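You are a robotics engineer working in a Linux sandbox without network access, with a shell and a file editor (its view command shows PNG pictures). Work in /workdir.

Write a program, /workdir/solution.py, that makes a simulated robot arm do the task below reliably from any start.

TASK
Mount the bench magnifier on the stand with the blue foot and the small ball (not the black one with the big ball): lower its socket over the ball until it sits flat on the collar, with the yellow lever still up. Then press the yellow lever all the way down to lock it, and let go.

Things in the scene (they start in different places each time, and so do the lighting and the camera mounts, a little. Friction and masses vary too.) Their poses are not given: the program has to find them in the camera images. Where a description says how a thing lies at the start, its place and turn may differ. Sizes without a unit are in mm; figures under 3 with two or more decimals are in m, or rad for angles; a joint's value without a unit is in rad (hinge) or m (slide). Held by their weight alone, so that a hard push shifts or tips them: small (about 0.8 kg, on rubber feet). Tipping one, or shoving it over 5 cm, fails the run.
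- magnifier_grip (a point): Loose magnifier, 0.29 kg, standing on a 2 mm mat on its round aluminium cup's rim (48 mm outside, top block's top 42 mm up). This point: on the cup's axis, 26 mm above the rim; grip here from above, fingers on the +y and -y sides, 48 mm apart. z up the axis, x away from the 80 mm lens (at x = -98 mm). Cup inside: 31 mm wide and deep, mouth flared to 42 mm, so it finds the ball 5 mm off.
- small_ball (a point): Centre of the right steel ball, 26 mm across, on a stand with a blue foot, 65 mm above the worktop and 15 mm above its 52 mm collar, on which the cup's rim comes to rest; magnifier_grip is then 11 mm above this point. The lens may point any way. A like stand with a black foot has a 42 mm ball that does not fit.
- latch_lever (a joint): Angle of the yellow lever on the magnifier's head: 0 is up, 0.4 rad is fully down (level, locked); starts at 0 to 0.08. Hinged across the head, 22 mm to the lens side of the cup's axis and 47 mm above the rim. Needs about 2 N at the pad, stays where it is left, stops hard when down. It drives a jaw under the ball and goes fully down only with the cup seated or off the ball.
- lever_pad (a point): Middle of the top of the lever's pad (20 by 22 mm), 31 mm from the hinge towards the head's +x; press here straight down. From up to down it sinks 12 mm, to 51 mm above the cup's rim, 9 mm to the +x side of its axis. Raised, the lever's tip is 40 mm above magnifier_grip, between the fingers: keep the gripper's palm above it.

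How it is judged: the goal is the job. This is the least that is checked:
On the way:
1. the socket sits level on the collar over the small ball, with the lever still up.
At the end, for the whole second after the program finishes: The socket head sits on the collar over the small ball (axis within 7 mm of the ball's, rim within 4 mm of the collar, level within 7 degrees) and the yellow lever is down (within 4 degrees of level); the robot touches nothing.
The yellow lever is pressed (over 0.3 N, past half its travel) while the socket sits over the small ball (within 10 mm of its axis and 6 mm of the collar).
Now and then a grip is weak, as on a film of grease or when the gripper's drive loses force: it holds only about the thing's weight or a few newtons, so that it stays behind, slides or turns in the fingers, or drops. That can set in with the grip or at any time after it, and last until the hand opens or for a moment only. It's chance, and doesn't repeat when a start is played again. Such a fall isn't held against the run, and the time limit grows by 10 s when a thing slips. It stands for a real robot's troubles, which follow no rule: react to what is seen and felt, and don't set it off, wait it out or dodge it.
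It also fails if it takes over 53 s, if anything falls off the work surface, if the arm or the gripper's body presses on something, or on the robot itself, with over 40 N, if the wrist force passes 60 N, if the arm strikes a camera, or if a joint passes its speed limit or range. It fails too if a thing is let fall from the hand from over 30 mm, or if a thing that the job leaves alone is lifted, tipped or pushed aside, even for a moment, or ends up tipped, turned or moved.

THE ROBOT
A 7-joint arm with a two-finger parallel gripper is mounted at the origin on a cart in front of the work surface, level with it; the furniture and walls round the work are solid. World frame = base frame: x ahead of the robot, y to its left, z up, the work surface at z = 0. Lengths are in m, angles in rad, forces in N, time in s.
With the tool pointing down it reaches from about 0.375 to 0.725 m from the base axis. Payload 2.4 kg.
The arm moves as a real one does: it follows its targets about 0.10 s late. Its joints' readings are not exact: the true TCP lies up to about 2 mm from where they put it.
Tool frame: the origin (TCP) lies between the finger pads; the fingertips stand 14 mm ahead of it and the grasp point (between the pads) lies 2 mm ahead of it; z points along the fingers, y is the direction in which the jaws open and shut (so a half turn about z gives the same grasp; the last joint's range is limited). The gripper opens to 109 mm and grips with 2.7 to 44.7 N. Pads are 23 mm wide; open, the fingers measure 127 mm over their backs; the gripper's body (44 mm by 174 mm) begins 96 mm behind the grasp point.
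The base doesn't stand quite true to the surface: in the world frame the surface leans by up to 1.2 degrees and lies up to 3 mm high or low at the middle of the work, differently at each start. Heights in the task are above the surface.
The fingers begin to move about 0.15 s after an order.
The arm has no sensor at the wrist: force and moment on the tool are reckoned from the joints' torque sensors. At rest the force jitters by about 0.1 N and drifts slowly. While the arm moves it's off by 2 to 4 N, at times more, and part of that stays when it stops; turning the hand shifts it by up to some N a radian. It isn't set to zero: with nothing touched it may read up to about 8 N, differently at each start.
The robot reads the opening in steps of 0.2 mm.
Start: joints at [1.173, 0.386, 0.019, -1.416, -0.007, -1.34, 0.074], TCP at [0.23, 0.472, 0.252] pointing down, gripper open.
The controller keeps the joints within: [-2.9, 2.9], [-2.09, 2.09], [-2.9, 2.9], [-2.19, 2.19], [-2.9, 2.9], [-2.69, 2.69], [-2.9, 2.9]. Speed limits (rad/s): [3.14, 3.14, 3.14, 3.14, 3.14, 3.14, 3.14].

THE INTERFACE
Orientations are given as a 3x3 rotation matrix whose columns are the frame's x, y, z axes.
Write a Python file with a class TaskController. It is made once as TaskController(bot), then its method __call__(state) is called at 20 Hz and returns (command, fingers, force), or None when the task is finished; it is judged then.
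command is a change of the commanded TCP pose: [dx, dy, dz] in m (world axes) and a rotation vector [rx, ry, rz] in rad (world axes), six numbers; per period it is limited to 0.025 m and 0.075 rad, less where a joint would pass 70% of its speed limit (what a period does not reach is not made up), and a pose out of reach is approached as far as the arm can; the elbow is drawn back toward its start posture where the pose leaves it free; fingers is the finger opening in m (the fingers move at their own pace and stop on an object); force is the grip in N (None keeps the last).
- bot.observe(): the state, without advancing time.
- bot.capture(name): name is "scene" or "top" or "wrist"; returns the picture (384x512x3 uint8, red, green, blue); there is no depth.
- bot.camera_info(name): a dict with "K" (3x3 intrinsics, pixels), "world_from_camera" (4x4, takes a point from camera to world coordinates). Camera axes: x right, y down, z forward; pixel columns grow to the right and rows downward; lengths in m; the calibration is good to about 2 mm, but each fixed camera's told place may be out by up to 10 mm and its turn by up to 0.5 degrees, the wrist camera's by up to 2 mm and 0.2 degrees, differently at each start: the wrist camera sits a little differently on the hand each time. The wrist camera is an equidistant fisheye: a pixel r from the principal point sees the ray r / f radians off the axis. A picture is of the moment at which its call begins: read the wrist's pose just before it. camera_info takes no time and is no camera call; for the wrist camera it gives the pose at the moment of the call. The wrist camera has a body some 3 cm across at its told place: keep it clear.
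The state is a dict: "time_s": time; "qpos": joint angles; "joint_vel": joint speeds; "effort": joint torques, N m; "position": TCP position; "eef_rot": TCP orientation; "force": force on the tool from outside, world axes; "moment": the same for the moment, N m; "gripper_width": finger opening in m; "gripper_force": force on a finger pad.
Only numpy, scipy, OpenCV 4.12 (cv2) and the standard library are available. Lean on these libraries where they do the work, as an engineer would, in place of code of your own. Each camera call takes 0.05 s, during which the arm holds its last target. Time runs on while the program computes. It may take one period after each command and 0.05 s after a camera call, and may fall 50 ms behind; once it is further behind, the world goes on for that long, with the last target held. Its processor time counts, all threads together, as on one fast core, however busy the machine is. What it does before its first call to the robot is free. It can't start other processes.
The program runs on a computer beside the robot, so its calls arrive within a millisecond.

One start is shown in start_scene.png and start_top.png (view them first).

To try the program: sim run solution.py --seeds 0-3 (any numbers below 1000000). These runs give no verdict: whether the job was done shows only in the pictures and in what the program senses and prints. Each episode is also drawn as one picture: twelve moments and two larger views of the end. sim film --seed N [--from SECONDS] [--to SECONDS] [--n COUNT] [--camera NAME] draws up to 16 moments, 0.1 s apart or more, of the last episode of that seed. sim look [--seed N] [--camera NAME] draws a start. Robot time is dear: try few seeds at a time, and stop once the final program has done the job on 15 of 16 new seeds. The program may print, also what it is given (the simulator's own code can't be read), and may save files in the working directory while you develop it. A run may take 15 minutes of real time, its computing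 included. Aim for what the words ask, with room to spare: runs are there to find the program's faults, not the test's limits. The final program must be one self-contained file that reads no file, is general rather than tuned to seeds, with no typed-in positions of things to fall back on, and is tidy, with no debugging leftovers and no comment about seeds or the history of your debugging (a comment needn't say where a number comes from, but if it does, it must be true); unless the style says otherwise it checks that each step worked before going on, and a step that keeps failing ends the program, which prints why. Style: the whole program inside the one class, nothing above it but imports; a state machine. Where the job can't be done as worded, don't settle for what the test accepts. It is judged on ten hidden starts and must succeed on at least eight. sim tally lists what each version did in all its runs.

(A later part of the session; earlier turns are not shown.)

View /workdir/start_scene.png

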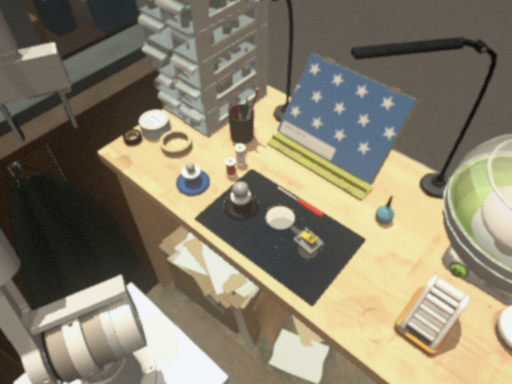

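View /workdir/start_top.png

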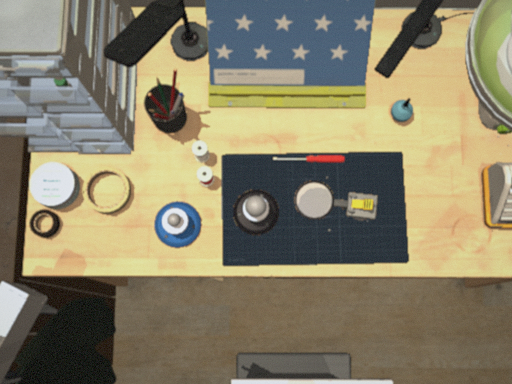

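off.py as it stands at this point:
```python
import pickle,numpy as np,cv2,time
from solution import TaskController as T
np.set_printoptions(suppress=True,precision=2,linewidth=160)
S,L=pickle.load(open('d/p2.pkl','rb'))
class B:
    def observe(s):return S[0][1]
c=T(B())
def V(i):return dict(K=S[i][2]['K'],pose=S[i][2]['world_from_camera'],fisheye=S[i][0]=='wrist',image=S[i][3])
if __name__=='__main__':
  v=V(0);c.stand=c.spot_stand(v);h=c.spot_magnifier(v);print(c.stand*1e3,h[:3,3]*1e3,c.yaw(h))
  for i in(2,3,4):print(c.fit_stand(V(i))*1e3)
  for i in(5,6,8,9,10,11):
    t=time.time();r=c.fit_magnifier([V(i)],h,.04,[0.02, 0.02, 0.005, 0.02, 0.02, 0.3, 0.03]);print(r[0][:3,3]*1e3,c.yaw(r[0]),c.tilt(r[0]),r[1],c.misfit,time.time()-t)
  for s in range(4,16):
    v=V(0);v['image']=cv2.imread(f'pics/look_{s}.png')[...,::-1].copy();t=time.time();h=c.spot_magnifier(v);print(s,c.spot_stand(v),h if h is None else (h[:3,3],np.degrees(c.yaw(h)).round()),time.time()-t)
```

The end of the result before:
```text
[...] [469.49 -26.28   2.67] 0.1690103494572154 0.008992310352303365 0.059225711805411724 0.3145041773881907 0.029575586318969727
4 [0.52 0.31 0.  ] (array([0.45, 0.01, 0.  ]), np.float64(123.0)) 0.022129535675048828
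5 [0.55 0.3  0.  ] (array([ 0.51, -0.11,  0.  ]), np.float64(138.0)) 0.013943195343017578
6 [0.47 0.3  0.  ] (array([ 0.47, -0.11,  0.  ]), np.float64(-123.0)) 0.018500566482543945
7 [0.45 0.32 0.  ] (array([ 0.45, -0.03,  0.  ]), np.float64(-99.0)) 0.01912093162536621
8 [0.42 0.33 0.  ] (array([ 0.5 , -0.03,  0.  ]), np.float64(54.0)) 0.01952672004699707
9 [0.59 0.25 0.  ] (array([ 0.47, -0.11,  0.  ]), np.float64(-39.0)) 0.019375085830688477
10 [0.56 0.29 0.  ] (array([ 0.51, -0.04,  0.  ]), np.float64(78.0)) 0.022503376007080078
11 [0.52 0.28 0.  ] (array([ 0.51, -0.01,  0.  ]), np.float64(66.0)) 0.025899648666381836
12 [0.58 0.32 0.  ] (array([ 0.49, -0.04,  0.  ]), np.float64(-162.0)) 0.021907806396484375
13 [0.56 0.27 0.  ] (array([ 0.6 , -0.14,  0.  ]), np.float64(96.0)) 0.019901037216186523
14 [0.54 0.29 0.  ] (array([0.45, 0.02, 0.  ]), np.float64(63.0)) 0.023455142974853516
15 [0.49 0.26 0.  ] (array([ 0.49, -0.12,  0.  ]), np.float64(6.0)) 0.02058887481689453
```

```bash
cd /workdir; cat > t.py <<'E'
from off import *
v=V(7);im=cv2.resize(v['image'][...,::-1],None,fx=2.5,fy=2.5);p=S[7][1]['position']
for h in np.arange(0,.5,.05):
    u=(c.pixels(v,p+[0,0,h])*2.5).astype(int);cv2.circle(im,u,3,(0,0,255),-1);cv2.putText(im,'%.2f'%h,u+[60,0],0,.5,(0,0,255))
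cv2.imwrite('d/m.png',im)
E
python3 t.py; cat solution.py wrap.txt > dev.py; sim run dev.py --seeds 0,6
```

View /workdir/d/m.png

```text
seed 0: ran (12.3 s)
  peaks (forces smoothed over 0.04 s; joint_speed as a share of its limit): {'wrist_N': 5.4, 'joint_speed': 0.31}
  printed:
    rec 0
      0.1 -> measure_stand
       stand [444.94 277.81   0.  ] [436.08 275.75   3.52] 0.024
      1.8 -> measure_magnifier
       fit [469.23 -26.59   1.64] [9.54 0.06 0.14] lever 0.047 mis 0.20 t 0.052 in tool [ 50.55  -4.83 133.55]
       fit [469.1  -26.44   1.61] [9.62 0.06 0.29] lever 0.065 mis 0.23 t 0.040 in tool [ 0.28 -0.66 88.19]
      5.0 -> grasp
       fit [469.62 -27.88   2.  ] [ 9.22 -0.05  0.3 ] lever 0.065 mis 0.40 t 0.039 in tool [ 0.77  1.39 27.36]
      6.8 -> carry
    [  9.4 s] carry: the magnifier slipped
      9.4 -> back_off
      11.0 -> done
seed 6: ran (22.25 s)
  peaks (forces smoothed over 0.04 s; joint_speed as a share of its limit): {'wrist_N': 8.95, 'joint_speed': 0.26}
  printed:
    rec 0
      0.1 -> measure_stand
       stand [434.62 283.93   0.  ] [434.36 285.45   2.49] 0.016
      1.7 -> measure_magnifier
       fit [ 443.93 -130.91    1.88] [-119.49    0.1    -0.12] lever 0.074 mis 0.28 t 0.052 in tool [ 55.91   7.35 132.93]
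       fit [ 443.41 -131.3     4.09] [-119.52   -0.61   -0.29] lever 0.085 mis 0.47 t 0.044 in tool [ 2.31  0.6  86.26]
      5.8 -> grasp
       fit [ 443.96 -129.11    3.12] [-119.42    0.71   -0.29] lever 0.086 mis 0.28 t 0.044 in tool [-1.9   1.53 29.82]
      7.8 -> carry
      11.8 -> seat
       fit [434.44 283.98  89.3 ] [-0.24  0.5  -0.45] lever 0.086 mis 0.28 t 0.036 in tool [-1.93  1.87 31.61]
       fit [434.38 285.68  52.57] [-0.19  0.73 -0.36] lever 0.086 mis 0.30 t 0.024 in tool [-2.52  1.87 32.17]
       seated True [0.02 0.23 0.08] 0.8
      14.8 -> release
      16.1 -> press
       fit [435.17 285.64  51.58] [-0.24  1.49 -0.11] lever 0.092 mis 0.25 t 0.044 in tool [ -1.47   1.78 102.6 ]
       seated True [ 0.81  0.18 -0.91] 1.5
    [ 19.4 s] press: True [0. 0. 0.]
       fit [430.79 285.17  51.49] [-0.29  1.44 -0.17] lever 0.462 mis 0.18 t 0.044 in tool [-14.98   0.66 115.16]
       seated True [-3.57 -0.28 -1.  ] 1.5
      20.9 -> done
seed 0 drawn, picture: /workdir/pics/film_4_0.png
seed 6 drawn, picture: /workdir/pics/film_4_6.png
2 run
```

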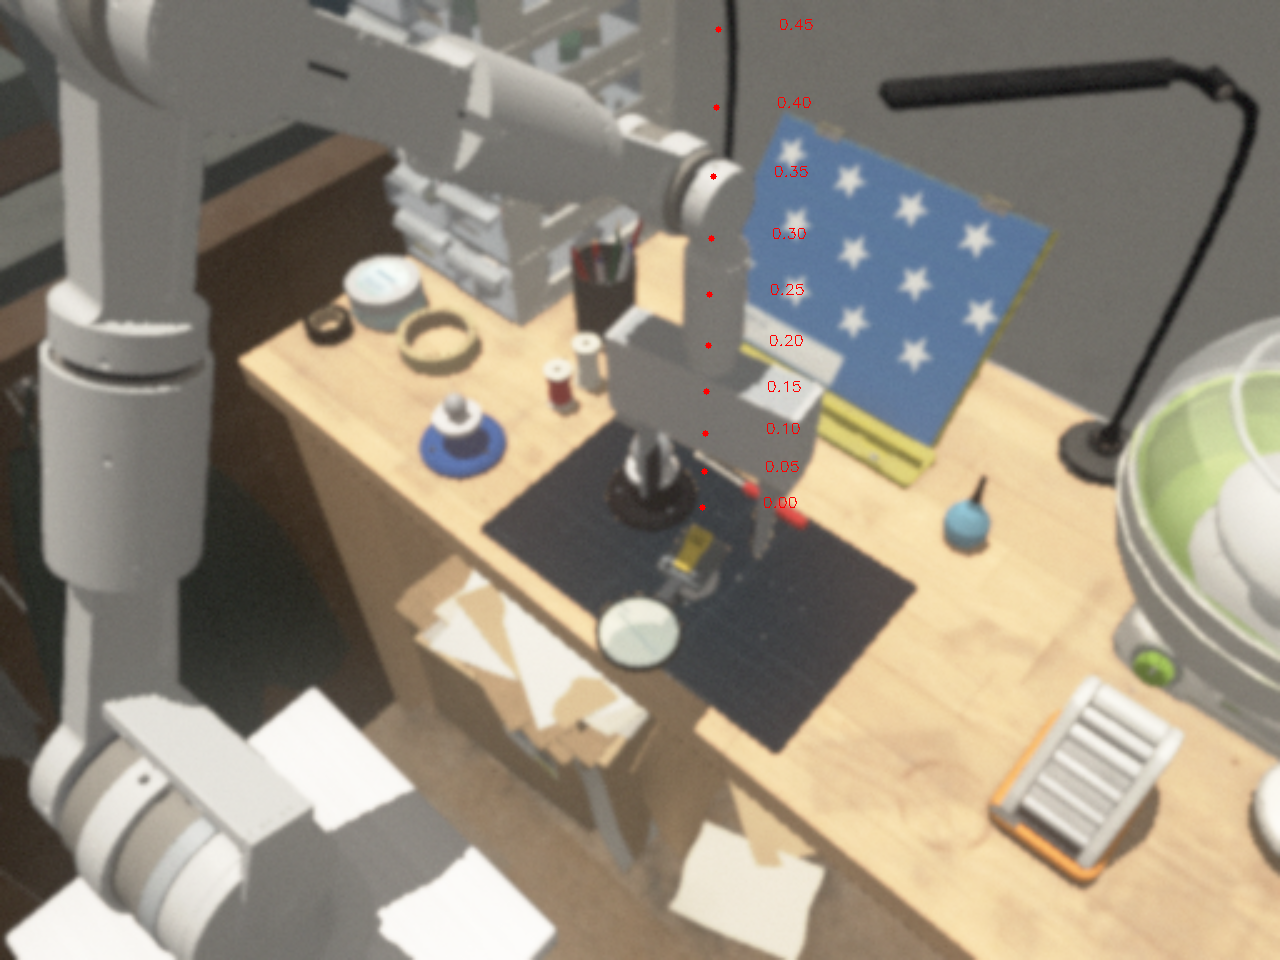

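View /workdir/pics/film_4_0.png

View /workdir/pics/film_4_6.png

```bash
cd /workdir; ls -la d; cat > t.py <<'E'
from off import *
for z in np.arange(.42,.6,.03):
    for u in((110,52),(132,67)):
        p=c.at_height(V(0),np.array(u,float),z)[0];print(p,c.pixels(V(1),p))
Vs,L=pickle.load(open('d/r0.pkl','rb'))
for s,st,t in L[100:]:print(s,round(st['time_s'],2),st['position']*1e3,(st['position']-t[:3,3])*1e3,st['force'],round(st['gripper_width']*1e3,1),round(st['gripper_force'],1))
E
python3 t.py
```

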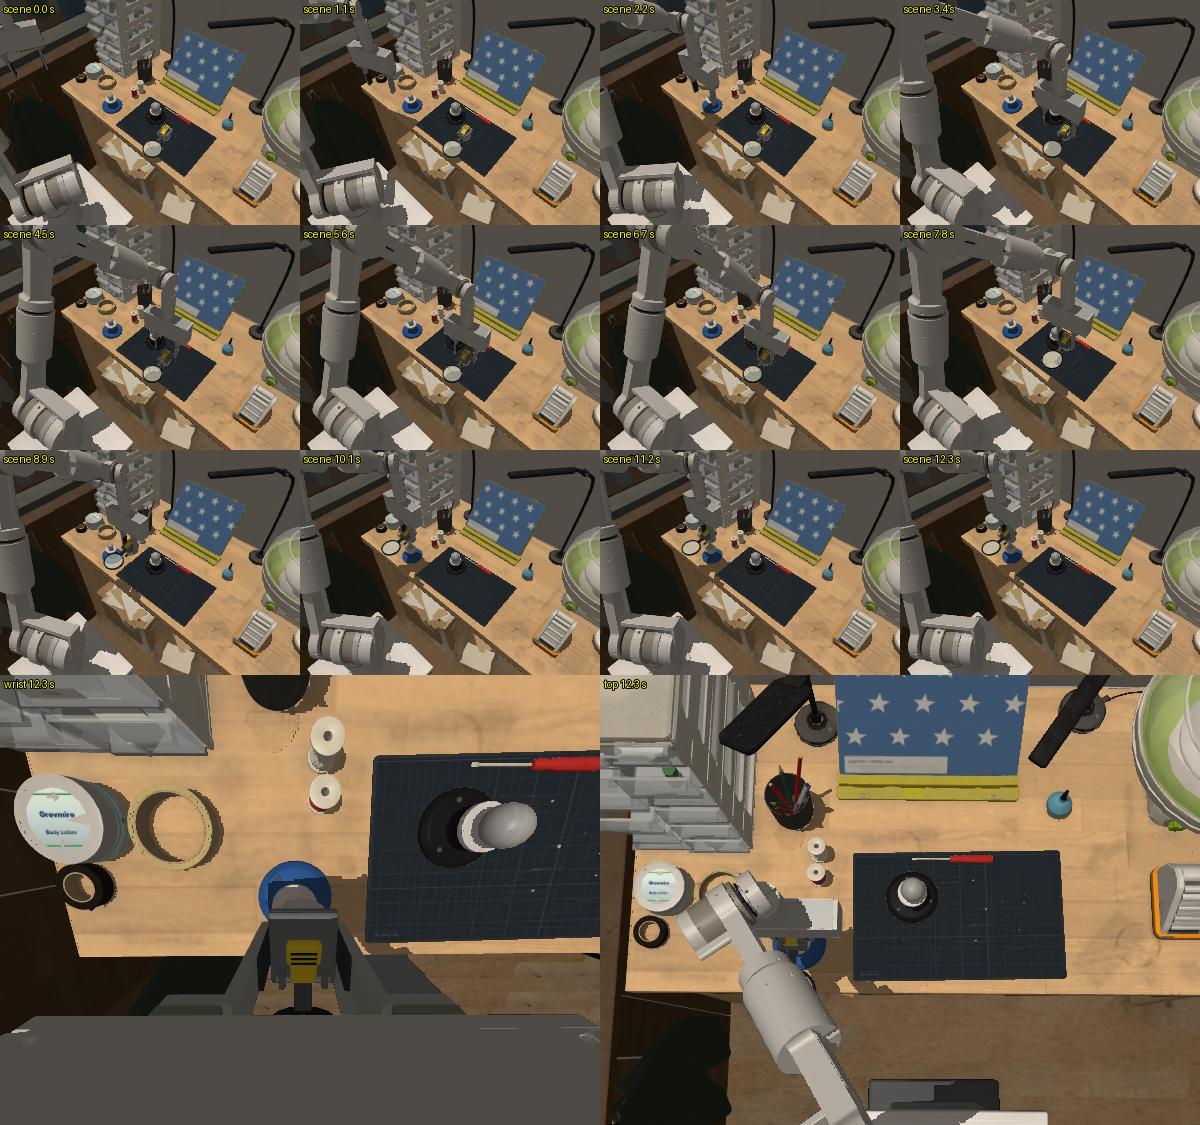

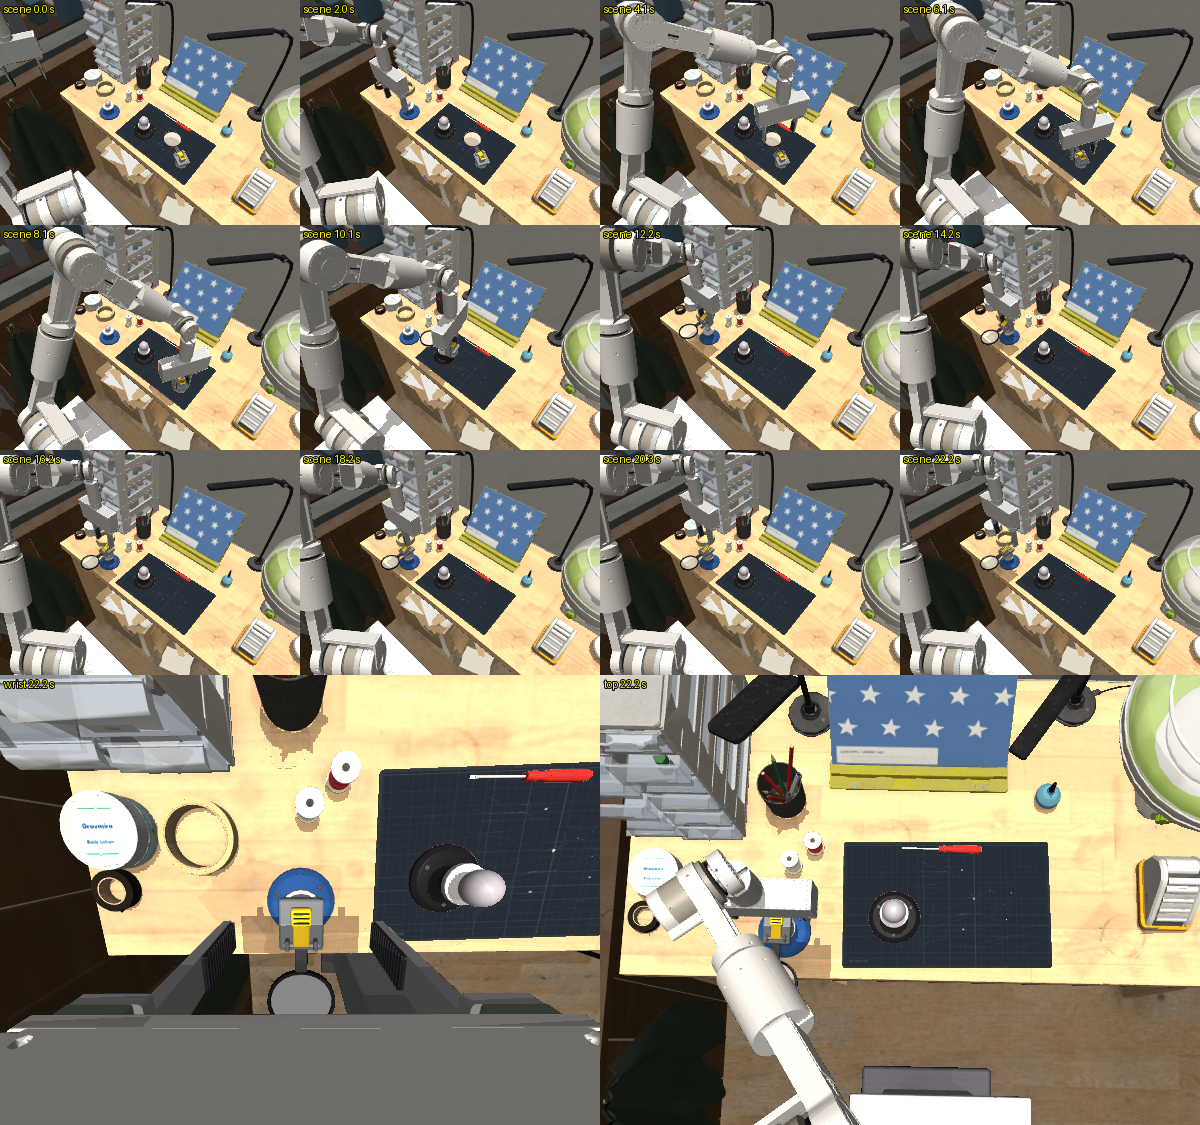

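```text
total 25940
drwxr-xr-x 2 agent agent     4096 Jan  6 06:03 .
drwxr-xr-x 4 agent agent     4096 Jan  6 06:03 ..
-rw-r--r-- 1 agent agent  1371693 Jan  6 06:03 m.png
-rw-r--r-- 1 agent agent  1771302 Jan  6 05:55 p.pkl
-rw-r--r-- 1 agent agent  7916351 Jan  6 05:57 p2.pkl
-rw-r--r-- 1 agent agent   333318 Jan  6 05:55 p_scene.png
-rw-r--r-- 1 agent agent   346899 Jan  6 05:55 p_top.png
-rw-r--r-- 1 agent agent   330218 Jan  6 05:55 p_wrist.png
-rw-r--r-- 1 agent agent 14471469 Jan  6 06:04 r0.pkl
[0.67 0.33 0.42] [216.94  -6.35]
[0.64 0.29 0.42] [219.99   1.76]
[0.65 0.32 0.45] [214.07 -16.83]
[0.63 0.29 0.45] [217.05  -9.  ]
[0.64 0.31 0.48] [211.01 -28.05]
[0.62 0.28 0.48] [213.9  -20.52]
[0.63 0.31 0.51] [207.72 -40.09]
[0.61 0.27 0.51] [210.52 -32.89]
[0.62 0.3  0.54] [204.17 -53.04]
[0.59 0.27 0.54] [206.88 -46.2 ]
[0.6  0.29 0.57] [200.35 -67.02]
[0.58 0.26 0.57] [202.95 -60.56]
measure_magnifier 5.15 [ 448.23 -132.25   94.65] [ 4.27 -1.27  4.76] [-3.78 -5.74 -0.45] 76.0 0.0
measure_magnifier 5.2 [ 447.01 -133.51   92.58] [ 3.05 -2.53  2.7 ] [-3.96 -4.82  0.82] 76.0 0.0
measure_magnifier 5.25 [ 446.67 -133.83   91.3 ] [ 2.72 -2.85  1.41] [-3.71 -4.7   1.15] 76.0 0.0
measure_magnifier 5.3 [ 446.62 -133.64   90.36] [ 2.66 -2.66  0.48] [-4.43 -4.51  0.97] 76.0 0.0
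measure_magnifier 5.35 [ 446.63 -133.3    89.61] [ 2.68 -2.32 -0.27] [-4.9  -3.79  1.69] 76.0 0.0
measure_magnifier 5.4 [ 446.61 -132.93   89.14] [ 2.66 -1.95 -0.74] [-4.58 -3.7   1.43] 76.0 0.0
measure_magnifier 5.45 [ 446.55 -132.61   89.08] [ 2.59 -1.63 -0.81] [-4.11 -3.95  1.76] 76.0 0.0
measure_magnifier 5.5 [ 446.28 -132.17   89.22] [ 2.32 -1.19 -0.66] [-4.28 -4.57  2.01] 76.0 0.0
measure_magnifier 5.55 [ 445.99 -131.76   89.46] [ 2.03 -0.78 -0.42] [-3.91 -5.35  1.19] 76.0 0.0
measure_magnifier 5.6 [ 445.74 -131.31   89.77] [ 1.78 -0.33 -0.11] [-3.17 -5.42  1.06] 76.0 0.0
measure_magnifier 5.65 [ 445.53 -130.86   90.  ] [1.57 0.12 0.12] [-2.31 -5.63  0.51] 76.0 0.0
measure_magnifier 5.7 [ 445.4  -130.37   90.21] [1.45 0.61 0.33] [-2.52 -4.89  0.52] 76.0 0.0
measure_magnifier 5.75 [ 445.31 -129.85   90.3 ] [1.35 1.13 0.42] [-3.48 -4.33  0.77] 76.0 0.0
measure_magnifier 5.8 [ 445.27 -129.3    90.36] [1.31 1.68 0.48] [-4.1  -4.54  0.44] 76.0 0.0
grasp 5.85 [ 445.02 -129.6    90.35] [1.06 1.38 0.98] [-3.21 -4.83 -0.22] 76.0 0.0
grasp 5.95 [ 444.44 -130.83   90.34] [0.49 0.15 2.43] [-2.9  -4.27 -0.57] 76.0 0.0
grasp 6.0 [ 444.41 -131.15   90.12] [ 0.47 -0.17  4.51] [-3.49 -3.88 -0.64] 76.0 0.0
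grasp 6.05 [ 444.43 -131.32   89.35] [ 0.5  -0.33  6.76] [-3.07 -3.29 -0.25] 76.0 0.0
grasp 6.1 [ 444.55 -131.45   88.31] [ 0.65 -0.45  9.32] [-3.56 -3.98  1.16] 76.0 0.0
grasp 6.15 [ 444.75 -131.66   86.65] [ 0.86 -0.65 11.75] [-2.45 -3.45  1.4 ] 76.0 0.0
grasp 6.2 [ 444.76 -131.81   83.79] [ 0.9  -0.79 13.33] [-2.77 -4.57  1.38] 76.0 0.0
grasp 6.25 [ 444.69 -131.84   80.05] [ 0.85 -0.81 14.27] [-3.54 -2.87  2.27] 76.0 0.0
grasp 6.3 [ 444.55 -131.87   75.73] [ 0.73 -0.82 14.74] [-3.25 -3.95  0.83] 76.0 0.0
grasp 6.35 [ 444.4  -131.89   71.04] [ 0.6  -0.84 14.85] [-3.67 -4.42  0.86] 76.0 0.0
grasp 6.4 [ 444.24 -132.     66.16] [ 0.47 -0.94 14.65] [-5.44 -5.65 -0.25] 76.0 0.0
grasp 6.45 [ 444.13 -132.1    61.23] [ 0.38 -1.03 14.16] [-3.78 -5.36  0.43] 76.0 0.0
grasp 6.5 [ 444.   -132.14   56.33] [ 0.27 -1.06 13.34] [-3.65 -4.52  0.09] 76.0 0.0
grasp 6.55 [ 443.92 -132.21   51.61] [ 0.2  -1.12 12.23] [-3.95 -4.17  0.78] 76.0 0.0
grasp 6.6 [ 443.83 -132.16   47.16] [ 0.13 -1.06 10.78] [-2.27 -4.42  0.48] 76.0 0.0
grasp 6.65 [ 443.8  -132.09   43.14] [ 0.11 -0.99  9.07] [-4.26 -4.32 -0.03] 76.0 0.0
grasp 6.7 [ 443.75 -132.05   39.62] [ 0.06 -0.95  7.02] [-2.04 -5.36  0.6 ] 76.0 0.0
grasp 6.75 [ 443.76 -131.87   36.71] [ 0.07 -0.76  4.62] [-3.71 -4.48  0.52] 76.0 0.0
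grasp 6.8 [ 443.75 -131.78   34.58] [ 0.07 -0.67  2.49] [-3.28 -3.47  0.15] 76.0 0.0
grasp 6.85 [ 443.74 -131.81   33.3 ] [ 0.05 -0.7   1.21] [-3.25 -4.02 -0.11] 76.0 0.0
grasp 6.9 [ 443.79 -131.87   32.78] [ 0.1  -0.76  0.69] [-3.3  -4.26  0.54] 76.0 0.0
grasp 6.95 [ 443.81 -131.96   32.47] [ 0.12 -0.85  0.37] [-3.08 -3.96  0.64] 76.0 0.0
grasp 7.0 [ 443.71 -131.92   32.15] [ 0.02 -0.81  0.06] [-3.48 -4.17  0.76] 76.0 0.0
grasp 7.05 [ 443.63 -131.93   31.88] [-0.06 -0.83 -0.21] [-4.35 -3.97  1.03] 76.0 0.0
grasp 7.1 [ 443.49 -131.87   31.58] [-0.19 -0.76 -0.51] [-4.14 -4.38  1.01] 76.0 0.0
grasp 7.15 [ 443.36 -131.73   31.29] [-0.32 -0.63 -0.8 ] [-4.11 -4.86  0.91] 76.0 0.0
grasp 7.2 [ 443.33 -131.61   31.28] [-0.35 -0.5  -0.81] [-4.12 -5.03  1.24] 76.0 0.0
grasp 7.25 [ 443.4  -131.52   31.48] [-0.28 -0.42 -0.61] [-3.81 -4.57  1.28] 76.0 0.0
grasp 7.3 [ 443.56 -131.45   31.78] [-0.13 -0.34 -0.31] [-3.8  -4.24  1.45] 76.0 0.0
grasp 7.35 [ 443.68 -131.37   32.12] [-0.01 -0.27  0.02] [-3.98 -4.74  1.32] 76.0 0.0
grasp 7.4 [ 443.8  -131.35   32.36] [ 0.11 -0.24  0.27] [-3.6  -4.85  1.12] 76.0 0.0
grasp 7.45 [ 443.86 -131.35   32.54] [ 0.17 -0.25  0.44] [-3.53 -4.74  0.8 ] 76.0 0.0
grasp 7.5 [ 443.9  -131.35   32.67] [ 0.22 -0.25  0.58] [-3.68 -5.    0.95] 72.8 0.0
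grasp 7.55 [ 443.94 -131.34   32.76] [ 0.25 -0.23  0.67] [-3.27 -5.02  0.97] 67.0 0.0
grasp 7.6 [ 443.99 -131.36   32.83] [ 0.31 -0.25  0.74] [-3.28 -5.03  0.92] 60.0 0.0
grasp 7.65 [ 443.97 -131.38   32.88] [ 0.28 -0.27  0.79] [-3.13 -4.97  1.07] 53.0 0.0
grasp 7.7 [ 444.26 -131.5    32.95] [ 0.58 -0.39  0.86] [-3.25 -4.33  0.7 ] 47.9 43.9
grasp 7.75 [ 444.27 -131.5    32.94] [ 0.59 -0.4   0.85] [-3.18 -4.47  0.52] 47.9 43.9
grasp 7.8 [ 444.28 -131.5    32.94] [ 0.6  -0.39  0.85] [-3.26 -4.48  0.47] 47.9 43.9
carry 7.85 [ 444.28 -131.51   32.94] [ 0.59 -0.4  -0.53] [-3.23 -4.37  0.38] 47.9 43.9
carry 7.95 [ 443.81 -131.28   32.99] [ 0.13 -0.18 -4.34] [-3.19 -4.83 -0.07] 47.9 13.1
carry 8.0 [ 443.86 -131.2    33.45] [ 0.18 -0.09 -9.86] [-2.74 -5.13 -0.82] 47.9 12.1
carry 8.05 [ 443.73 -131.32   35.18] [  0.04  -0.21 -15.84] [-3.79 -5.07 -1.89] 47.9 12.0
carry 8.1 [ 442.4  -131.     38.85] [ -1.29   0.11 -21.22] [-3.98 -4.9  -3.5 ] 47.7 44.0
carry 8.2 [ 442.56 -130.98   49.24] [ -1.12   0.13 -20.83] [-3.94 -4.05 -2.64] 47.7 44.0
carry 8.25 [ 443.68 -131.32   54.56] [ -0.    -0.21 -26.1 ] [-2.11 -4.76 -6.03] 47.7 44.0
carry 8.3 [ 443.18 -131.27   62.49] [ -0.51  -0.17 -28.94] [-3.39 -4.35 -5.56] 47.7 44.0
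carry 8.35 [ 442.27 -131.18   72.06] [ -1.41  -0.07 -29.95] [-3.77 -4.12 -3.42] 47.7 44.0
carry 8.45 [ 443.92 -131.64   89.2 ] [  0.23  -0.53 -22.83] [-4.17 -4.68 -2.87] 47.7 44.0
carry 8.5 [ 444.08 -131.55   95.58] [  0.39  -0.45 -25.49] [-3.12 -4.55 -3.99] 47.7 44.0
carry 8.55 [ 442.77 -131.23  104.13] [ -0.91  -0.12 -24.64] [-3.52 -4.24 -3.37] 47.7 44.0
carry 8.6 [ 442.44 -131.21  113.27] [ -1.24  -0.1  -21.48] [-3.86 -3.75 -3.04] 47.7 44.0
carry 8.7 [ 443.5  -132.05  127.32] [ -0.19  -0.94 -11.3 ] [-3.05 -4.31 -2.11] 47.7 44.0
carry 8.75 [ 443.52 -132.09  131.3 ] [-0.16 -0.98 -8.7 ] [-3.27 -4.48 -3.13] 47.7 44.0
carry 8.8 [ 442.93 -131.83  135.55] [-0.74 -1.23 -4.45] [-4.24 -5.25 -3.44] 47.7 44.0
carry 8.85 [ 443.06 -131.41  138.62] [-0.59 -2.33 -1.4 ] [-4.41 -5.43 -1.76] 47.7 44.0
carry 8.9 [ 443.61 -130.97  140.13] [ 0.01 -4.37  0.09] [-3.16 -5.81 -2.38] 47.7 44.0
carry 8.95 [ 443.63 -130.14  140.64] [ 0.09 -6.94  0.56] [-3.9  -3.71 -2.85] 47.7 44.0
carry 9.0 [ 444.35 -129.26  141.26] [  0.88 -10.32   1.13] [-3.27 -3.92 -2.42] 47.7 44.0
carry 9.1 [ 444.9  -126.92  141.66] [  1.52 -13.08   1.49] [-3.07 -5.91 -3.49] 47.7 44.0
carry 9.15 [ 444.4  -124.68  141.51] [  1.13 -16.73   1.27] [-4.14 -6.58 -2.43] 47.7 44.0
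carry 9.2 [ 443.97 -120.23  141.38] [  0.81 -18.92   1.08] [-3.27 -6.91 -3.59] 47.7 44.0
carry 9.25 [ 443.42 -114.5   141.35] [  0.4  -20.53   0.97] [-2.75 -5.76 -1.88] 47.7 44.0
carry 9.35 [ 443.75 -101.89  141.39] [  0.87 -15.91   0.93] [-3.04 -5.83 -2.63] 47.7 44.0
carry 9.4 [444.25 -96.89 141.35] [  1.52 -19.53   0.8 ] [-2.23 -6.06 -3.69] 47.7 44.0
carry 9.45 [444.22 -92.04 141.44] [  1.65 -23.88   0.8 ] [-3.21 -6.52 -3.35] 47.7 44.0
carry 9.5 [443.56 -86.64 141.57] [  1.17 -28.2    0.82] [-3.28 -7.78 -2.89] 47.7 44.0
carry 9.6 [442.98 -68.52 141.61] [  0.77 -20.3    0.76] [-3.2  -2.64 -2.08] 47.7 44.0
carry 9.65 [443.66 -63.47 141.68] [  1.64 -25.91   0.72] [-1.6  -6.68 -2.76] 47.7 44.0
carry 9.7 [443.83 -57.83 141.82] [  2.01 -31.34   0.74] [-1.47 -5.53 -3.23] 47.7 44.0
carry 9.75 [442.93 -50.53 142.12] [  1.31 -35.48   0.92] [-1.03 -7.04 -2.28] 47.7 44.0
carry 9.85 [442.69 -28.15 142.01] [  1.28 -24.85   0.7 ] [-2.14 -4.5  -3.49] 47.7 44.0
carry 9.9 [443.67 -21.08 142.13] [  2.47 -29.81   0.69] [-0.72 -6.78 -2.92] 47.7 44.0
carry 9.95 [443.19 -14.06 142.32] [  2.21 -35.06   0.76] [-0.53 -5.76 -2.67] 47.7 44.0
carry 10.0 [441.97  -5.96 142.63] [  1.21 -39.4    0.94] [-1.16 -6.3  -3.07] 47.7 44.0
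carry 10.1 [442.15  19.54 142.47] [  1.61 -26.52   0.64] [-2.57 -3.84 -2.02] 47.7 44.0
carry 10.15 [442.86  26.76 142.74] [  2.55 -32.01   0.78] [-0.59 -7.47 -2.  ] 47.7 44.0
carry 10.2 [442.22  34.2  142.85] [  2.14 -37.34   0.77] [-0.28 -6.44 -2.73] 47.7 44.0
carry 10.25 [441.15  42.79 143.09] [  1.3  -41.55   0.87] [-0.98 -8.31 -3.28] 47.7 44.0
carry 10.35 [440.82  70.29 142.7 ] [  1.19 -26.82   0.35] [-1.5  -1.3  -0.04] 47.7 44.0
carry 10.4 [440.3   77.34 142.76] [  0.9  -32.48   0.28] [-0.65 -6.6  -3.11] 47.7 44.0
carry 10.45 [438.82  84.28 143.26] [ -0.36 -38.15   0.65] [-1.23 -4.42 -3.58] 47.7 44.0
carry 10.5 [439.18  92.77 143.93] [  0.22 -42.12   1.19] [-0.51 -6.32 -2.51] 47.7 44.0
carry 10.6 [439.19 120.49 144.24] [  0.45 -26.66   1.37] [ 1.89 -1.75 -3.47] 47.7 44.0
carry 10.65 [438.78 128.21 144.59] [  0.25 -30.97   1.6 ] [ 1.27 -6.21 -2.28] 47.7 44.0
carry 10.7 [437.97 135.17 144.69] [ -0.35 -35.76   1.58] [-1.39 -5.22 -1.1 ] 47.7 44.0
carry 10.75 [438.84 143.27 144.8 ] [  0.73 -39.09   1.58] [-0.04 -7.65 -2.62] 47.7 44.0
carry 10.85 [438.52 168.4  144.86] [  0.6  -25.04   1.51] [ 3.09 -2.55 -2.8 ] 47.7 44.0
carry 10.9 [437.48 176.61 145.12] [ -0.25 -27.49   1.67] [ 0.2  -5.32 -3.18] 47.7 44.0
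carry 10.95 [436.93 182.95 145.19] [ -0.61 -31.36   1.63] [-1.11 -4.32 -3.04] 47.7 44.0
carry 11.0 [437.67 191.11 145.22] [  0.29 -32.93   1.56] [ 1.81 -2.97 -1.75] 47.7 44.0
carry 11.1 [438.23 210.41 145.36] [  1.02 -22.83   1.61] [ 1.85 -2.47 -3.27] 47.7 44.0
carry 11.15 [436.52 219.23 145.55] [ -0.54 -22.63   1.71] [ 0.87 -0.45 -2.64] 47.7 44.0
carry 11.2 [435.91 225.76 145.65] [ -1.01 -24.09   1.73] [ 2.53 -3.13 -2.22] 47.7 44.0
carry 11.25 [436.21 232.81 145.65] [ -0.58 -24.38   1.65] [ 2.62 -2.31 -2.82] 47.7 44.0
carry 11.35 [436.61 248.07 145.74] [ -0.05 -15.76   1.67] [ 2.8  -2.48 -2.75] 47.7 44.0
carry 11.4 [435.97 253.76 145.88] [ -0.59 -15.95   1.75] [ 1.23 -2.35 -2.12] 47.7 44.0
carry 11.45 [435.82 257.91 145.85] [ -0.65 -16.9    1.67] [ 1.8 -1.5 -2.2] 47.7 44.0
carry 11.5 [436.1  262.19 145.79] [ -0.3  -16.89   1.57] [ 1.79 -2.12 -2.48] 47.7 44.0
carry 11.6 [436.71 272.8  145.77] [ 0.37 -9.68  1.51] [ 1.85 -1.68 -3.47] 47.7 44.0
carry 11.65 [435.94 277.27 145.85] [-0.36 -7.69  1.57] [ 1.22 -2.14 -1.94] 47.7 44.0
carry 11.7 [435.59 280.84 145.74] [-0.68 -5.64  1.44] [ 0.47 -1.38 -1.37] 47.7 44.0
carry 11.75 [435.78 283.67 145.66] [-0.48 -3.32  1.35] [ 1.46 -1.68 -2.32] 47.7 44.0
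seat 11.85 [436.01 287.19 145.5 ] [-0.25  0.21  2.16] [ 1.22 -0.96 -2.92] 47.7 44.0
seat 11.9 [436.3  287.09 145.38] [0.04 0.1  4.61] [ 0.37 -1.56 -2.69] 47.7 44.0
seat 11.95 [436.54 286.69 144.94] [ 0.28 -0.3   7.9 ] [ 0.89 -1.74 -2.8 ] 47.7 44.0
seat 12.0 [436.66 285.99 143.7 ] [ 0.4  -1.   11.07] [ 0.32 -0.36 -2.04] 47.7 44.0
seat 12.05 [437.42 285.68 141.57] [ 1.16 -1.31 13.59] [ 0.47 -0.93 -1.31] 47.7 44.0
seat 12.1 [438.94 285.9  138.09] [ 2.68 -1.09 14.53] [ 0.36 -2.18 -2.26] 47.7 44.0
seat 12.15 [439.38 285.94 133.7 ] [ 3.13 -1.04 13.86] [ 1.4  -0.98 -2.6 ] 47.7 44.0
seat 12.2 [438.51 285.61 128.95] [ 2.25 -1.38 11.68] [ 0.9  -1.91 -1.94] 47.7 44.0
seat 12.25 [437.29 285.39 124.53] [ 1.03 -1.6   8.22] [ 1.97 -1.9  -2.27] 47.7 44.0
seat 12.3 [436.45 285.86 120.9 ] [ 0.18 -1.3   3.7 ] [ 0.63 -1.85 -2.48] 47.7 44.0
seat 12.4 [435.55 288.09 117.66] [-0.74  0.77 -0.43] [ 0.6  -1.99 -0.74] 47.7 44.0
seat 12.45 [435.66 288.75 117.54] [-0.62  1.43 -0.56] [ 1.47 -1.22 -1.14] 47.7 44.0
seat 12.5 [436.07 288.45 117.52] [-0.21  1.13 -0.58] [ 2.57 -1.16 -1.5 ] 47.7 44.0
seat 12.55 [435.32 287.42 117.69] [-0.97  0.1  -0.4 ] [ 2.89 -2.06 -1.52] 47.7 44.0
seat 12.6 [434.67 286.43 117.96] [-1.61 -0.89 -0.14] [ 1.91 -2.57 -2.31] 47.7 44.0
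seat 12.65 [435.18 286.5  118.28] [-1.11 -0.82  0.18] [ 1.98 -1.98 -3.4 ] 47.7 44.0
seat 12.7 [435.54 286.69 118.66] [-0.75 -0.62  0.56] [ 1.69 -2.15 -3.34] 47.7 44.0
seat 12.75 [435.83 286.8  118.79] [-0.46 -0.52  0.7 ] [ 1.84 -2.07 -3.78] 47.7 44.0
seat 12.8 [436.07 286.88 118.84] [-0.21 -0.44  0.75] [ 1.91 -2.05 -3.52] 47.7 44.0
seat 12.85 [436.31 286.98 118.8 ] [ 0.02 -0.34  0.71] [ 1.65 -1.58 -3.94] 47.7 44.0
seat 12.9 [436.5  287.13 118.72] [ 0.21 -0.19  0.62] [ 1.81 -0.86 -3.58] 47.7 44.0
seat 12.95 [436.59 287.27 118.6 ] [ 0.3  -0.05  0.51] [ 1.86 -1.12 -3.39] 47.7 44.0
seat 13.0 [436.69 287.33 118.53] [0.4  0.01 0.44] [ 1.66 -0.85 -3.37] 47.7 44.0
seat 13.05 [436.7  287.4  118.42] [0.42 0.08 0.33] [ 1.83 -1.19 -3.9 ] 47.7 44.0
seat 13.1 [436.69 287.42 118.34] [0.41 0.1  1.75] [ 1.63 -1.43 -3.9 ] 47.7 44.0
seat 13.15 [436.72 287.45 118.28] [0.43 0.13 3.19] [ 1.88 -1.21 -3.52] 47.7 44.0
seat 13.2 [436.87 287.57 117.73] [0.59 0.25 4.14] [ 1.8  -1.29 -3.44] 47.7 44.0
seat 13.25 [437.17 287.77 116.74] [0.89 0.45 4.65] [ 2.37 -1.92 -2.14] 47.7 44.0
seat 13.3 [437.64 288.15 115.66] [1.36 0.83 5.07] [ 1.27 -1.97 -2.86] 47.7 44.0
seat 13.35 [438.11 288.49 114.43] [1.83 1.17 5.34] [ 1.61 -2.03 -2.16] 47.7 44.0
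seat 13.4 [438.34 288.72 112.92] [2.06 1.4  5.33] [ 1.89 -1.57 -2.99] 47.7 44.0
seat 13.45 [438.24 288.67 111.27] [1.96 1.35 5.18] [ 1.94 -1.37 -2.94] 47.7 44.0
seat 13.5 [437.85 288.36 109.59] [1.57 1.04 5.  ] [ 1.55 -1.49 -2.92] 47.7 44.0
seat 13.55 [437.35 287.89 107.95] [1.07 0.57 4.85] [ 1.98 -2.86 -1.9 ] 47.7 44.0
seat 13.6 [436.98 287.58 106.29] [0.7  0.26 4.7 ] [ 0.56 -1.86 -1.51] 47.7 44.0
seat 13.65 [437.04 287.65 104.75] [0.76 0.33 4.66] [ 1.6  -2.21 -1.84] 47.7 44.0
seat 13.7 [436.99 287.6  103.22] [0.7  0.28 4.63] [ 1.38 -2.09 -2.23] 47.7 44.0
seat 13.75 [436.93 287.6  101.68] [0.65 0.29 4.58] [ 2.32 -1.29 -2.06] 47.7 44.0
seat 13.8 [436.91 287.56 100.15] [0.62 0.24 4.56] [ 0.76 -1.7  -1.22] 47.7 44.0
seat 13.85 [436.89 287.53  98.62] [0.6  0.21 4.53] [ 2.04 -2.02 -1.93] 47.7 44.0
seat 13.9 [436.85 287.53  97.08] [0.56 0.21 4.48] [ 1.87 -2.28 -2.27] 47.7 44.0
seat 13.95 [436.83 287.54  95.58] [0.55 0.22 4.48] [ 1.23 -1.86 -2.22] 47.7 44.0
seat 14.0 [436.84 287.54  94.06] [0.55 0.22 4.47] [ 1.66 -1.54 -2.74] 47.7 44.0
seat 14.05 [436.84 287.51  92.56] [0.55 0.19 3.37] [ 1.34 -1.36 -2.34] 47.7 44.0
seat 14.1 [436.83 287.5   91.1 ] [0.55 0.19 2.31] [ 1.38 -0.59 -2.37] 47.7 44.0
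seat 14.15 [436.72 287.46  90.  ] [0.44 0.14 1.61] [ 1.46 -1.15 -2.25] 47.7 44.0
seat 14.2 [436.74 287.46  89.36] [0.46 0.14 1.37] [ 1.59 -0.98 -2.45] 47.7 44.0
seat 14.25 [436.82 287.49  88.94] [0.54 0.17 1.35] [ 1.38 -0.9  -2.65] 47.7 44.0
seat 14.3 [436.82 287.49  88.53] [0.54 0.17 1.33] [ 1.54 -0.73 -1.72] 47.7 44.0
seat 14.35 [436.82 287.5   88.14] [0.54 0.18 1.35] [ 1.96 -0.27 -2.24] 47.7 44.0
seat 14.4 [436.79 287.52  87.73] [0.51 0.2  1.34] [ 1.9  -0.64 -2.02] 47.7 44.0
seat 14.45 [436.81 287.5   87.34] [0.52 0.18 1.34] [ 1.4  -0.35 -1.83] 47.7 44.0
seat 14.5 [436.8  287.51  86.95] [0.52 0.19 1.36] [ 1.22 -0.81 -1.8 ] 47.7 44.0
seat 14.55 [436.81 287.49  86.55] [0.53 0.17 1.35] [ 1.05 -1.14 -1.93] 47.7 44.0
seat 14.6 [436.8  287.49  86.12] [0.51 0.17 1.33] [ 0.41 -0.61 -1.33] 47.7 44.0
seat 14.65 [436.81 287.48  85.74] [0.52 0.16 1.34] [ 1.16 -1.11 -1.18] 47.7 44.0
seat 14.7 [436.82 287.5   85.35] [0.54 0.19 1.35] [ 1.38 -1.5  -1.33] 47.7 44.0
seat 14.75 [436.84 287.5   84.94] [0.55 0.18 1.34] [ 1.28 -1.59 -1.12] 47.7 44.0
seat 14.8 [436.87 287.52  84.8 ] [0.58 0.2  0.  ] [ 1.35 -1.59  3.07] 47.7 44.0
release 14.85 [436.86 287.51  84.75] [ 0.57  0.19 -0.05] [ 1.14 -1.42  5.3 ] 47.7 44.0
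release 14.95 [436.85 287.42  84.79] [ 0.56  0.1  -0.01] [ 1.85 -0.89  4.18] 47.7 44.0
release 15.0 [436.81 287.41  84.78] [ 0.53  0.09 -0.01] [ 1.99 -1.11  3.51] 47.7 44.0
release 15.05 [436.83 287.4   84.81] [0.54 0.08 0.02] [ 2.   -1.26  2.76] 47.7 44.0
release 15.1 [436.74 287.37  84.67] [ 0.46  0.05 -0.13] [ 1.98 -1.    1.32] 51.1 0.0
release 15.15 [436.31 287.07  84.59] [ 0.02 -0.25 -0.21] [ 2.34 -0.92  1.36] 56.9 0.0
release 15.2 [435.98 286.77  84.59] [-0.31 -0.55 -0.21] [ 1.91 -1.47  1.5 ] 63.6 0.0
release 15.25 [436.14 286.86  84.63] [-0.15 -0.46 -0.17] [ 2.2  -1.37  1.63] 70.7 0.0
release 15.3 [436.27 287.    84.73] [-0.01 -0.32 -0.07] [ 2.14 -1.68  1.17] 74.1 0.0
release 15.35 [436.35 287.09  84.79] [ 0.06 -0.23 -0.01] [ 2.26 -1.66  1.38] 75.3 0.0
release 15.4 [436.41 287.15  84.82] [ 0.13 -0.16  0.02] [ 2.54 -1.34  1.28] 75.7 0.0
release 15.45 [436.46 287.2   84.85] [ 0.17 -0.12  0.05] [ 2.59 -1.3   1.16] 76.0 0.0
release 15.5 [436.52 287.23  84.89] [ 0.23 -0.09  0.09] [ 2.44 -1.36  1.18] 76.0 0.0
release 15.55 [436.55 287.26  84.9 ] [ 0.26 -0.06 -1.28] [ 2.31 -1.35  1.17] 76.0 0.0
release 15.6 [436.61 287.31  84.95] [ 0.32 -0.01 -5.03] [ 2.14 -1.41  0.81] 76.0 0.0
release 15.65 [436.72 287.44  85.31] [  0.44   0.12 -10.42] [ 1.84 -0.85  1.37] 76.0 0.0
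release 15.7 [436.37 287.23  86.31] [  0.09  -0.09 -16.64] [ 3.14 -0.01 -0.33] 76.0 0.0
release 15.75 [435.94 286.98  89.67] [ -0.34  -0.34 -21.45] [ 1.37 -0.18 -1.63] 76.0 0.0
release 15.8 [436.11 287.02  95.5 ] [ -0.17  -0.3  -24.3 ] [ 2.21 -1.53 -1.45] 76.0 0.0
release 15.85 [436.38 287.19 102.88] [  0.09  -0.13 -25.58] [ 2.17 -1.08 -1.29] 76.0 0.0
release 15.9 [436.54 287.29 111.03] [  0.25  -0.02 -25.62] [ 2.14 -0.89 -1.52] 76.0 0.0
release 15.95 [436.71 287.37 119.62] [  0.43   0.05 -24.25] [ 1.06 -1.96 -0.78] 76.0 0.0
release 16.0 [436.83 287.46 128.1 ] [  0.54   0.14 -21.51] [ 2.51 -2.26 -0.37] 76.0 0.0
release 16.05 [436.93 287.52 136.03] [  0.65   0.2  -17.39] [ 0.51 -0.56  0.06] 76.0 0.0
release 16.1 [437.05 287.6  142.97] [  0.76   0.28 -11.83] [ 1.26 -0.67  0.52] 76.0 0.0
press 16.15 [437.13 287.63 148.38] [ 0.84  0.31 -6.42] [ 0.64 -1.48  1.38] 76.0 0.0
press 16.2 [437.15 287.66 151.91] [ 0.86  0.34 -2.88] [ 2.06 -1.94 -0.21] 76.0 0.0
press 16.25 [437.02 287.6  153.53] [ 0.73  0.28 -1.27] [ 1.38 -1.45  0.15] 76.0 0.0
press 16.3 [436.81 287.49 154.03] [ 0.52  0.17 -0.77] [ 1.51 -1.79 -0.21] 76.0 0.0
press 16.35 [436.67 287.4  154.18] [-0.29  0.21  0.45] [ 1.05 -1.45  0.09] 76.0 0.0
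press 16.45 [436.64 287.38 154.33] [-2.03  0.49  3.28] [ 1.44 -1.71  0.19] 76.0 0.0
press 16.5 [436.8  287.32 154.38] [-4.09  0.82  6.82] [ 1.49 -1.43 -0.46] 76.0 0.0
press 16.55 [437.95 287.47 154.11] [-5.16  1.35 10.03] [ 1.01 -0.79  0.48] 76.0 0.0
press 16.6 [439.57 287.85 152.1 ] [-5.25  2.04 10.71] [ 1.94 -0.96  0.17] 72.8 0.0
press 16.65 [441.34 287.67 148.83] [-4.16  1.98  8.5 ] [ 1.68 -1.25  1.  ] 67.0 0.0
press 16.7 [443.18 287.14 145.49] [-2.31  1.45  5.16] [ 2.5  -1.72  0.53] 60.0 0.0
press 16.75 [444.51 286.64 142.94] [-0.98  0.95  2.62] [ 1.7  -2.79  0.18] 53.0 0.0
press 16.8 [445.33 286.18 141.63] [-0.16  0.49  1.3 ] [ 0.79 -2.62  0.6 ] 45.5 0.0
press 16.85 [445.69 285.89 141.15] [0.2  0.2  0.83] [ 0.61 -2.42  0.68] 38.2 0.0
press 16.9 [445.85 285.94 141.  ] [0.35 0.25 0.67] [ 0.68 -2.11  0.41] 31.0 0.0
press 16.95 [445.94 285.99 140.91] [0.45 0.3  0.58] [ 0.58 -1.7   0.67] 23.5 0.0
press 17.0 [446.21 285.59 140.86] [ 0.72 -0.11  0.54] [ 1.03 -1.67  0.03] 16.2 0.0
press 17.05 [446.39 285.34 140.8 ] [ 0.9  -0.35  0.48] [ 1.56 -1.7   0.12] 9.0 0.0
press 17.1 [446.46 285.2  140.75] [ 0.97 -0.49  0.42] [ 1.52 -1.32  0.38] 3.1 0.0
press 17.15 [446.44 285.22 140.69] [ 0.94 -0.47  0.36] [ 1.5  -1.18  0.41] 1.2 0.0
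press 17.2 [446.41 285.28 140.64] [ 0.92 -0.41  0.31] [ 1.45 -1.23  0.19] 0.5 0.0
press 17.25 [446.36 285.36 140.61] [ 0.86 -0.34  0.29] [ 1.31 -1.13  0.18] 0.5 0.0
press 17.3 [446.3  285.43 140.59] [ 0.8  -0.26  0.27] [ 1.   -0.95 -0.05] 0.5 0.0
press 17.35 [446.23 285.55 140.56] [ 0.74 -0.14  0.23] [ 1.45 -0.78 -0.04] 0.5 0.0
press 17.4 [446.18 285.65 140.55] [ 0.69 -0.05  0.23] [ 1.48 -0.89  0.31] 0.5 0.0
press 17.45 [446.16 285.69 140.56] [ 0.66 -0.01  0.24] [ 1.46 -0.75  0.3 ] 0.5 0.0
press 17.5 [446.11 285.76 140.55] [0.62 0.07 0.22] [ 1.71 -0.76  0.19] 0.5 0.0
press 17.55 [446.08 285.82 140.54] [0.58 0.12 0.21] [ 1.53 -0.83  0.07] 0.5 0.0
press 17.6 [446.06 285.83 140.53] [0.57 0.14 0.21] [ 1.37 -0.79 -0.2 ] 0.5 0.0
press 17.65 [446.03 285.81 140.51] [0.53 0.12 0.18] [ 1.3  -0.73 -0.21] 0.5 0.0
press 17.7 [445.96 285.84 140.48] [0.46 0.15 0.15] [ 1.5  -0.76 -0.42] 0.5 0.0
press 17.75 [445.87 285.86 140.46] [0.38 0.17 1.13] [ 1.33 -0.88 -0.15] 0.5 0.0
press 17.8 [445.82 285.87 140.41] [0.33 0.17 2.09] [ 1.54 -1.06 -0.18] 0.5 0.0
press 17.85 [445.95 285.94 140.17] [0.46 0.25 2.84] [ 1.4  -0.58 -0.02] 0.5 0.0
press 17.9 [446.34 286.25 139.68] [0.84 0.56 3.35] [ 1.81 -0.94  0.93] 0.5 0.0
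press 17.95 [446.81 286.64 139.1 ] [1.32 0.94 3.78] [ 1.34 -0.45 -0.13] 0.5 0.0
press 18.0 [447.03 286.82 138.2 ] [1.54 1.13 3.88] [ 0.63 -1.24 -0.48] 0.5 0.0
press 18.05 [446.81 286.63 137.06] [1.31 0.93 3.74] [ 0.83 -1.48 -0.04] 0.5 0.0
press 18.1 [446.47 286.38 135.87] [0.98 0.68 3.54] [ 1.66 -1.06 -0.23] 0.5 0.0
press 18.15 [446.34 286.23 134.73] [0.85 0.53 3.41] [ 0.99 -1.19  0.37] 0.5 0.0
press 18.2 [446.18 286.16 133.62] [0.68 0.47 3.3 ] [ 1.87 -0.28  1.76] 0.5 0.0
press 18.25 [446.08 286.06 132.53] [0.59 0.37 3.2 ] [ 1.27 -0.75  1.92] 0.5 0.0
press 18.3 [446.11 286.   131.54] [0.61 0.31 3.22] [ 1.26 -1.22  3.46] 0.5 0.7
press 18.35 [446.42 286.05 130.7 ] [0.93 0.36 3.38] [ 1.13 -1.98  3.3 ] 0.5 0.7
press 18.4 [446.78 286.07 129.74] [1.29 0.38 3.41] [ 2.28 -1.07  3.29] 0.5 0.8
press 18.45 [447.16 286.1  128.69] [1.67 0.41 3.37] [ 2.06 -1.73  2.23] 0.5 0.8
press 18.5 [447.35 286.03 127.7 ] [1.86 0.34 3.38] [ 2.04 -1.44  2.9 ] 0.5 0.8
press 18.55 [447.27 285.92 126.67] [1.77 0.22 3.34] [ 2.84 -1.47  3.38] 0.5 0.8
press 18.6 [447.   285.83 125.59] [1.51 0.14 3.26] [ 2.07 -1.02  2.32] 0.5 0.8
press 18.65 [446.71 285.79 124.5 ] [1.22 0.1  2.57] [ 1.65 -1.29  2.01] 0.5 0.8
press 18.7 [446.44 285.81 123.44] [0.95 0.11 1.91] [ 2.84 -1.27  2.15] 0.5 0.7
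press 18.75 [446.2  285.77 122.58] [0.71 0.08 1.46] [ 2.83 -1.78  1.65] 0.5 0.7
press 18.8 [446.11 285.8  122.04] [0.61 0.11 1.31] [ 2.33 -1.95  2.18] 0.5 0.7
press 18.85 [446.02 285.79 121.58] [0.52 0.1  1.26] [ 2.09 -2.21  1.2 ] 0.5 0.7
press 18.9 [445.92 285.81 121.14] [0.42 0.11 1.21] [ 2.56 -2.1   1.3 ] 0.5 0.7
press 18.95 [445.86 285.84 120.75] [0.37 0.15 1.23] [ 2.29 -1.29  2.15] 0.5 0.7
press 19.0 [445.83 285.8  120.35] [0.33 0.11 1.22] [ 2.21 -1.69  2.02] 0.5 0.7
press 19.05 [445.8  285.83 119.96] [0.31 0.14 1.24] [ 2.32 -1.23  1.56] 0.5 0.7
press 19.1 [445.78 285.83 119.55] [0.28 0.14 1.23] [ 2.81 -0.8   1.75] 0.5 0.7
press 19.15 [445.75 285.86 119.13] [0.25 0.16 1.21] [ 3.14 -0.69  2.04] 0.5 0.7
press 19.2 [445.75 285.87 118.8 ] [0.26 0.18 1.28] [ 3.62 -0.64  2.87] 0.5 1.0
press 19.25 [445.77 285.84 118.53] [0.28 0.15 1.4 ] [ 3.45 -0.6   4.87] 0.5 2.1
press 19.3 [445.83 285.86 118.48] [0.33 0.16 1.76] [ 3.31 -0.59  6.72] 0.5 2.8
press 19.35 [445.8  285.87 118.41] [0.3  0.17 2.08] [ 3.23 -0.81  8.25] 0.5 3.6
press 19.4 [445.8  285.89 118.37] [0.31 0.19 0.  ] [ 3.32 -0.88  9.68] 0.5 4.2
press 19.45 [445.78 285.89 118.34] [ 0.29  0.19 -1.36] [ 3.46 -0.97 10.5 ] 0.5 4.6
press 19.5 [445.79 285.87 118.36] [ 0.3   0.18 -4.66] [ 3.38 -0.98 10.14] 0.5 4.5
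press 19.55 [445.77 285.85 118.41] [ 0.28  0.16 -8.94] [ 4.33 -0.96  7.85] 0.5 3.3
press 19.6 [444.55 285.45 118.72] [ -0.94  -0.24 -12.95] [ 2.69 -1.37 -0.12] 0.5 0.0
press 19.65 [441.84 283.89 120.48] [ -3.66  -1.8  -14.51] [ 0.12 -2.74 -0.44] 0.5 0.0
press 19.7 [442.42 284.16 124.37] [ -3.08  -1.53 -11.95] [ 1.61 -2.25 -0.26] 0.5 0.0
press 19.75 [443.23 284.82 128.84] [-2.26 -0.87 -8.77] [ 1.92 -0.95  1.63] 0.5 0.0
press 19.8 [443.98 285.24 132.31] [-1.51 -0.45 -8.7 ] [ 1.41 -1.06  0.29] 0.5 0.0
press 19.85 [444.33 285.59 134.67] [ -1.16  -0.1  -11.14] [ 1.01 -0.61 -0.18] 0.5 0.0
press 19.9 [444.42 285.58 137.28] [ -1.07  -0.12 -14.05] [ 2.38 -0.67 -0.11] 0.5 0.0
press 19.95 [444.34 285.53 141.11] [ -1.15  -0.16 -15.72] [ 1.25 -1.41 -0.59] 3.6 0.0
press 20.0 [444.48 285.56 146.07] [ -1.01  -0.13 -15.57] [ 0.85 -0.4   0.1 ] 9.4 0.0
press 20.05 [444.8  285.77 151.66] [ -0.69   0.08 -13.37] [ 2.33  0.6  -1.59] 16.5 0.0
press 20.1 [445.08 285.95 157.1 ] [-0.41  0.26 -9.23] [ 1.9  -1.5  -0.15] 23.5 0.0
press 20.15 [445.36 286.08 161.69] [-0.14  0.39 -4.63] [1.92 0.02 0.78] 30.7 0.0
press 20.2 [445.5  286.17 164.72] [ 0.    0.48 -1.61] [ 1.7  -1.25  1.13] 38.2 0.0
press 20.25 [445.53 286.15 166.07] [ 0.03  0.46 -0.26] [ 1.65 -1.03  0.88] 45.5 0.0
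press 20.3 [445.39 286.1  166.36] [-0.11  0.41  0.03] [ 0.86 -1.68  0.46] 52.8 0.0
press 20.35 [445.3  286.01 166.36] [-0.19  0.32  0.03] [ 0.88 -1.46 -0.01] 60.3 0.0
press 20.4 [445.32 286.02 166.42] [-0.18  0.32  0.09] [ 0.86 -1.35  0.05] 67.5 0.0
press 20.45 [445.33 286.01 166.42] [-0.17  0.32  0.1 ] [ 1.01 -1.45  0.15] 75.0 0.0
press 20.5 [445.34 286.09 166.46] [-0.16  0.39  0.14] [ 0.63 -1.77  0.36] 82.3 0.0
press 20.55 [445.33 286.18 166.46] [-0.17  0.49  0.14] [ 0.69 -2.    0.38] 89.5 0.0
press 20.6 [445.34 286.2  166.5 ] [-0.15  0.51  0.18] [ 0.75 -2.29  0.47] 97.0 0.0
press 20.65 [445.34 286.23 166.52] [-0.15  0.54  0.2 ] [ 0.87 -2.05  0.26] 104.1 0.0
press 20.7 [445.45 286.07 166.54] [-0.05  0.38  0.22] [ 1.04 -1.63 -0.11] 107.2 0.0
press 20.75 [445.53 285.95 166.59] [0.03 0.26 0.27] [ 0.9  -1.81  0.04] 108.4 0.0
press 20.8 [445.59 285.88 166.59] [0.1  0.19 0.26] [ 1.02 -1.59  0.03] 108.7 0.0
press 20.85 [445.64 285.79 166.64] [0.14 0.09 0.31] [ 1.02 -1.63  0.11] 108.9 0.0
done 20.9 [445.72 285.7  166.66] [0.22 0.01 0.33] [ 0.98 -1.79 -0.06] 108.9 0.0
```

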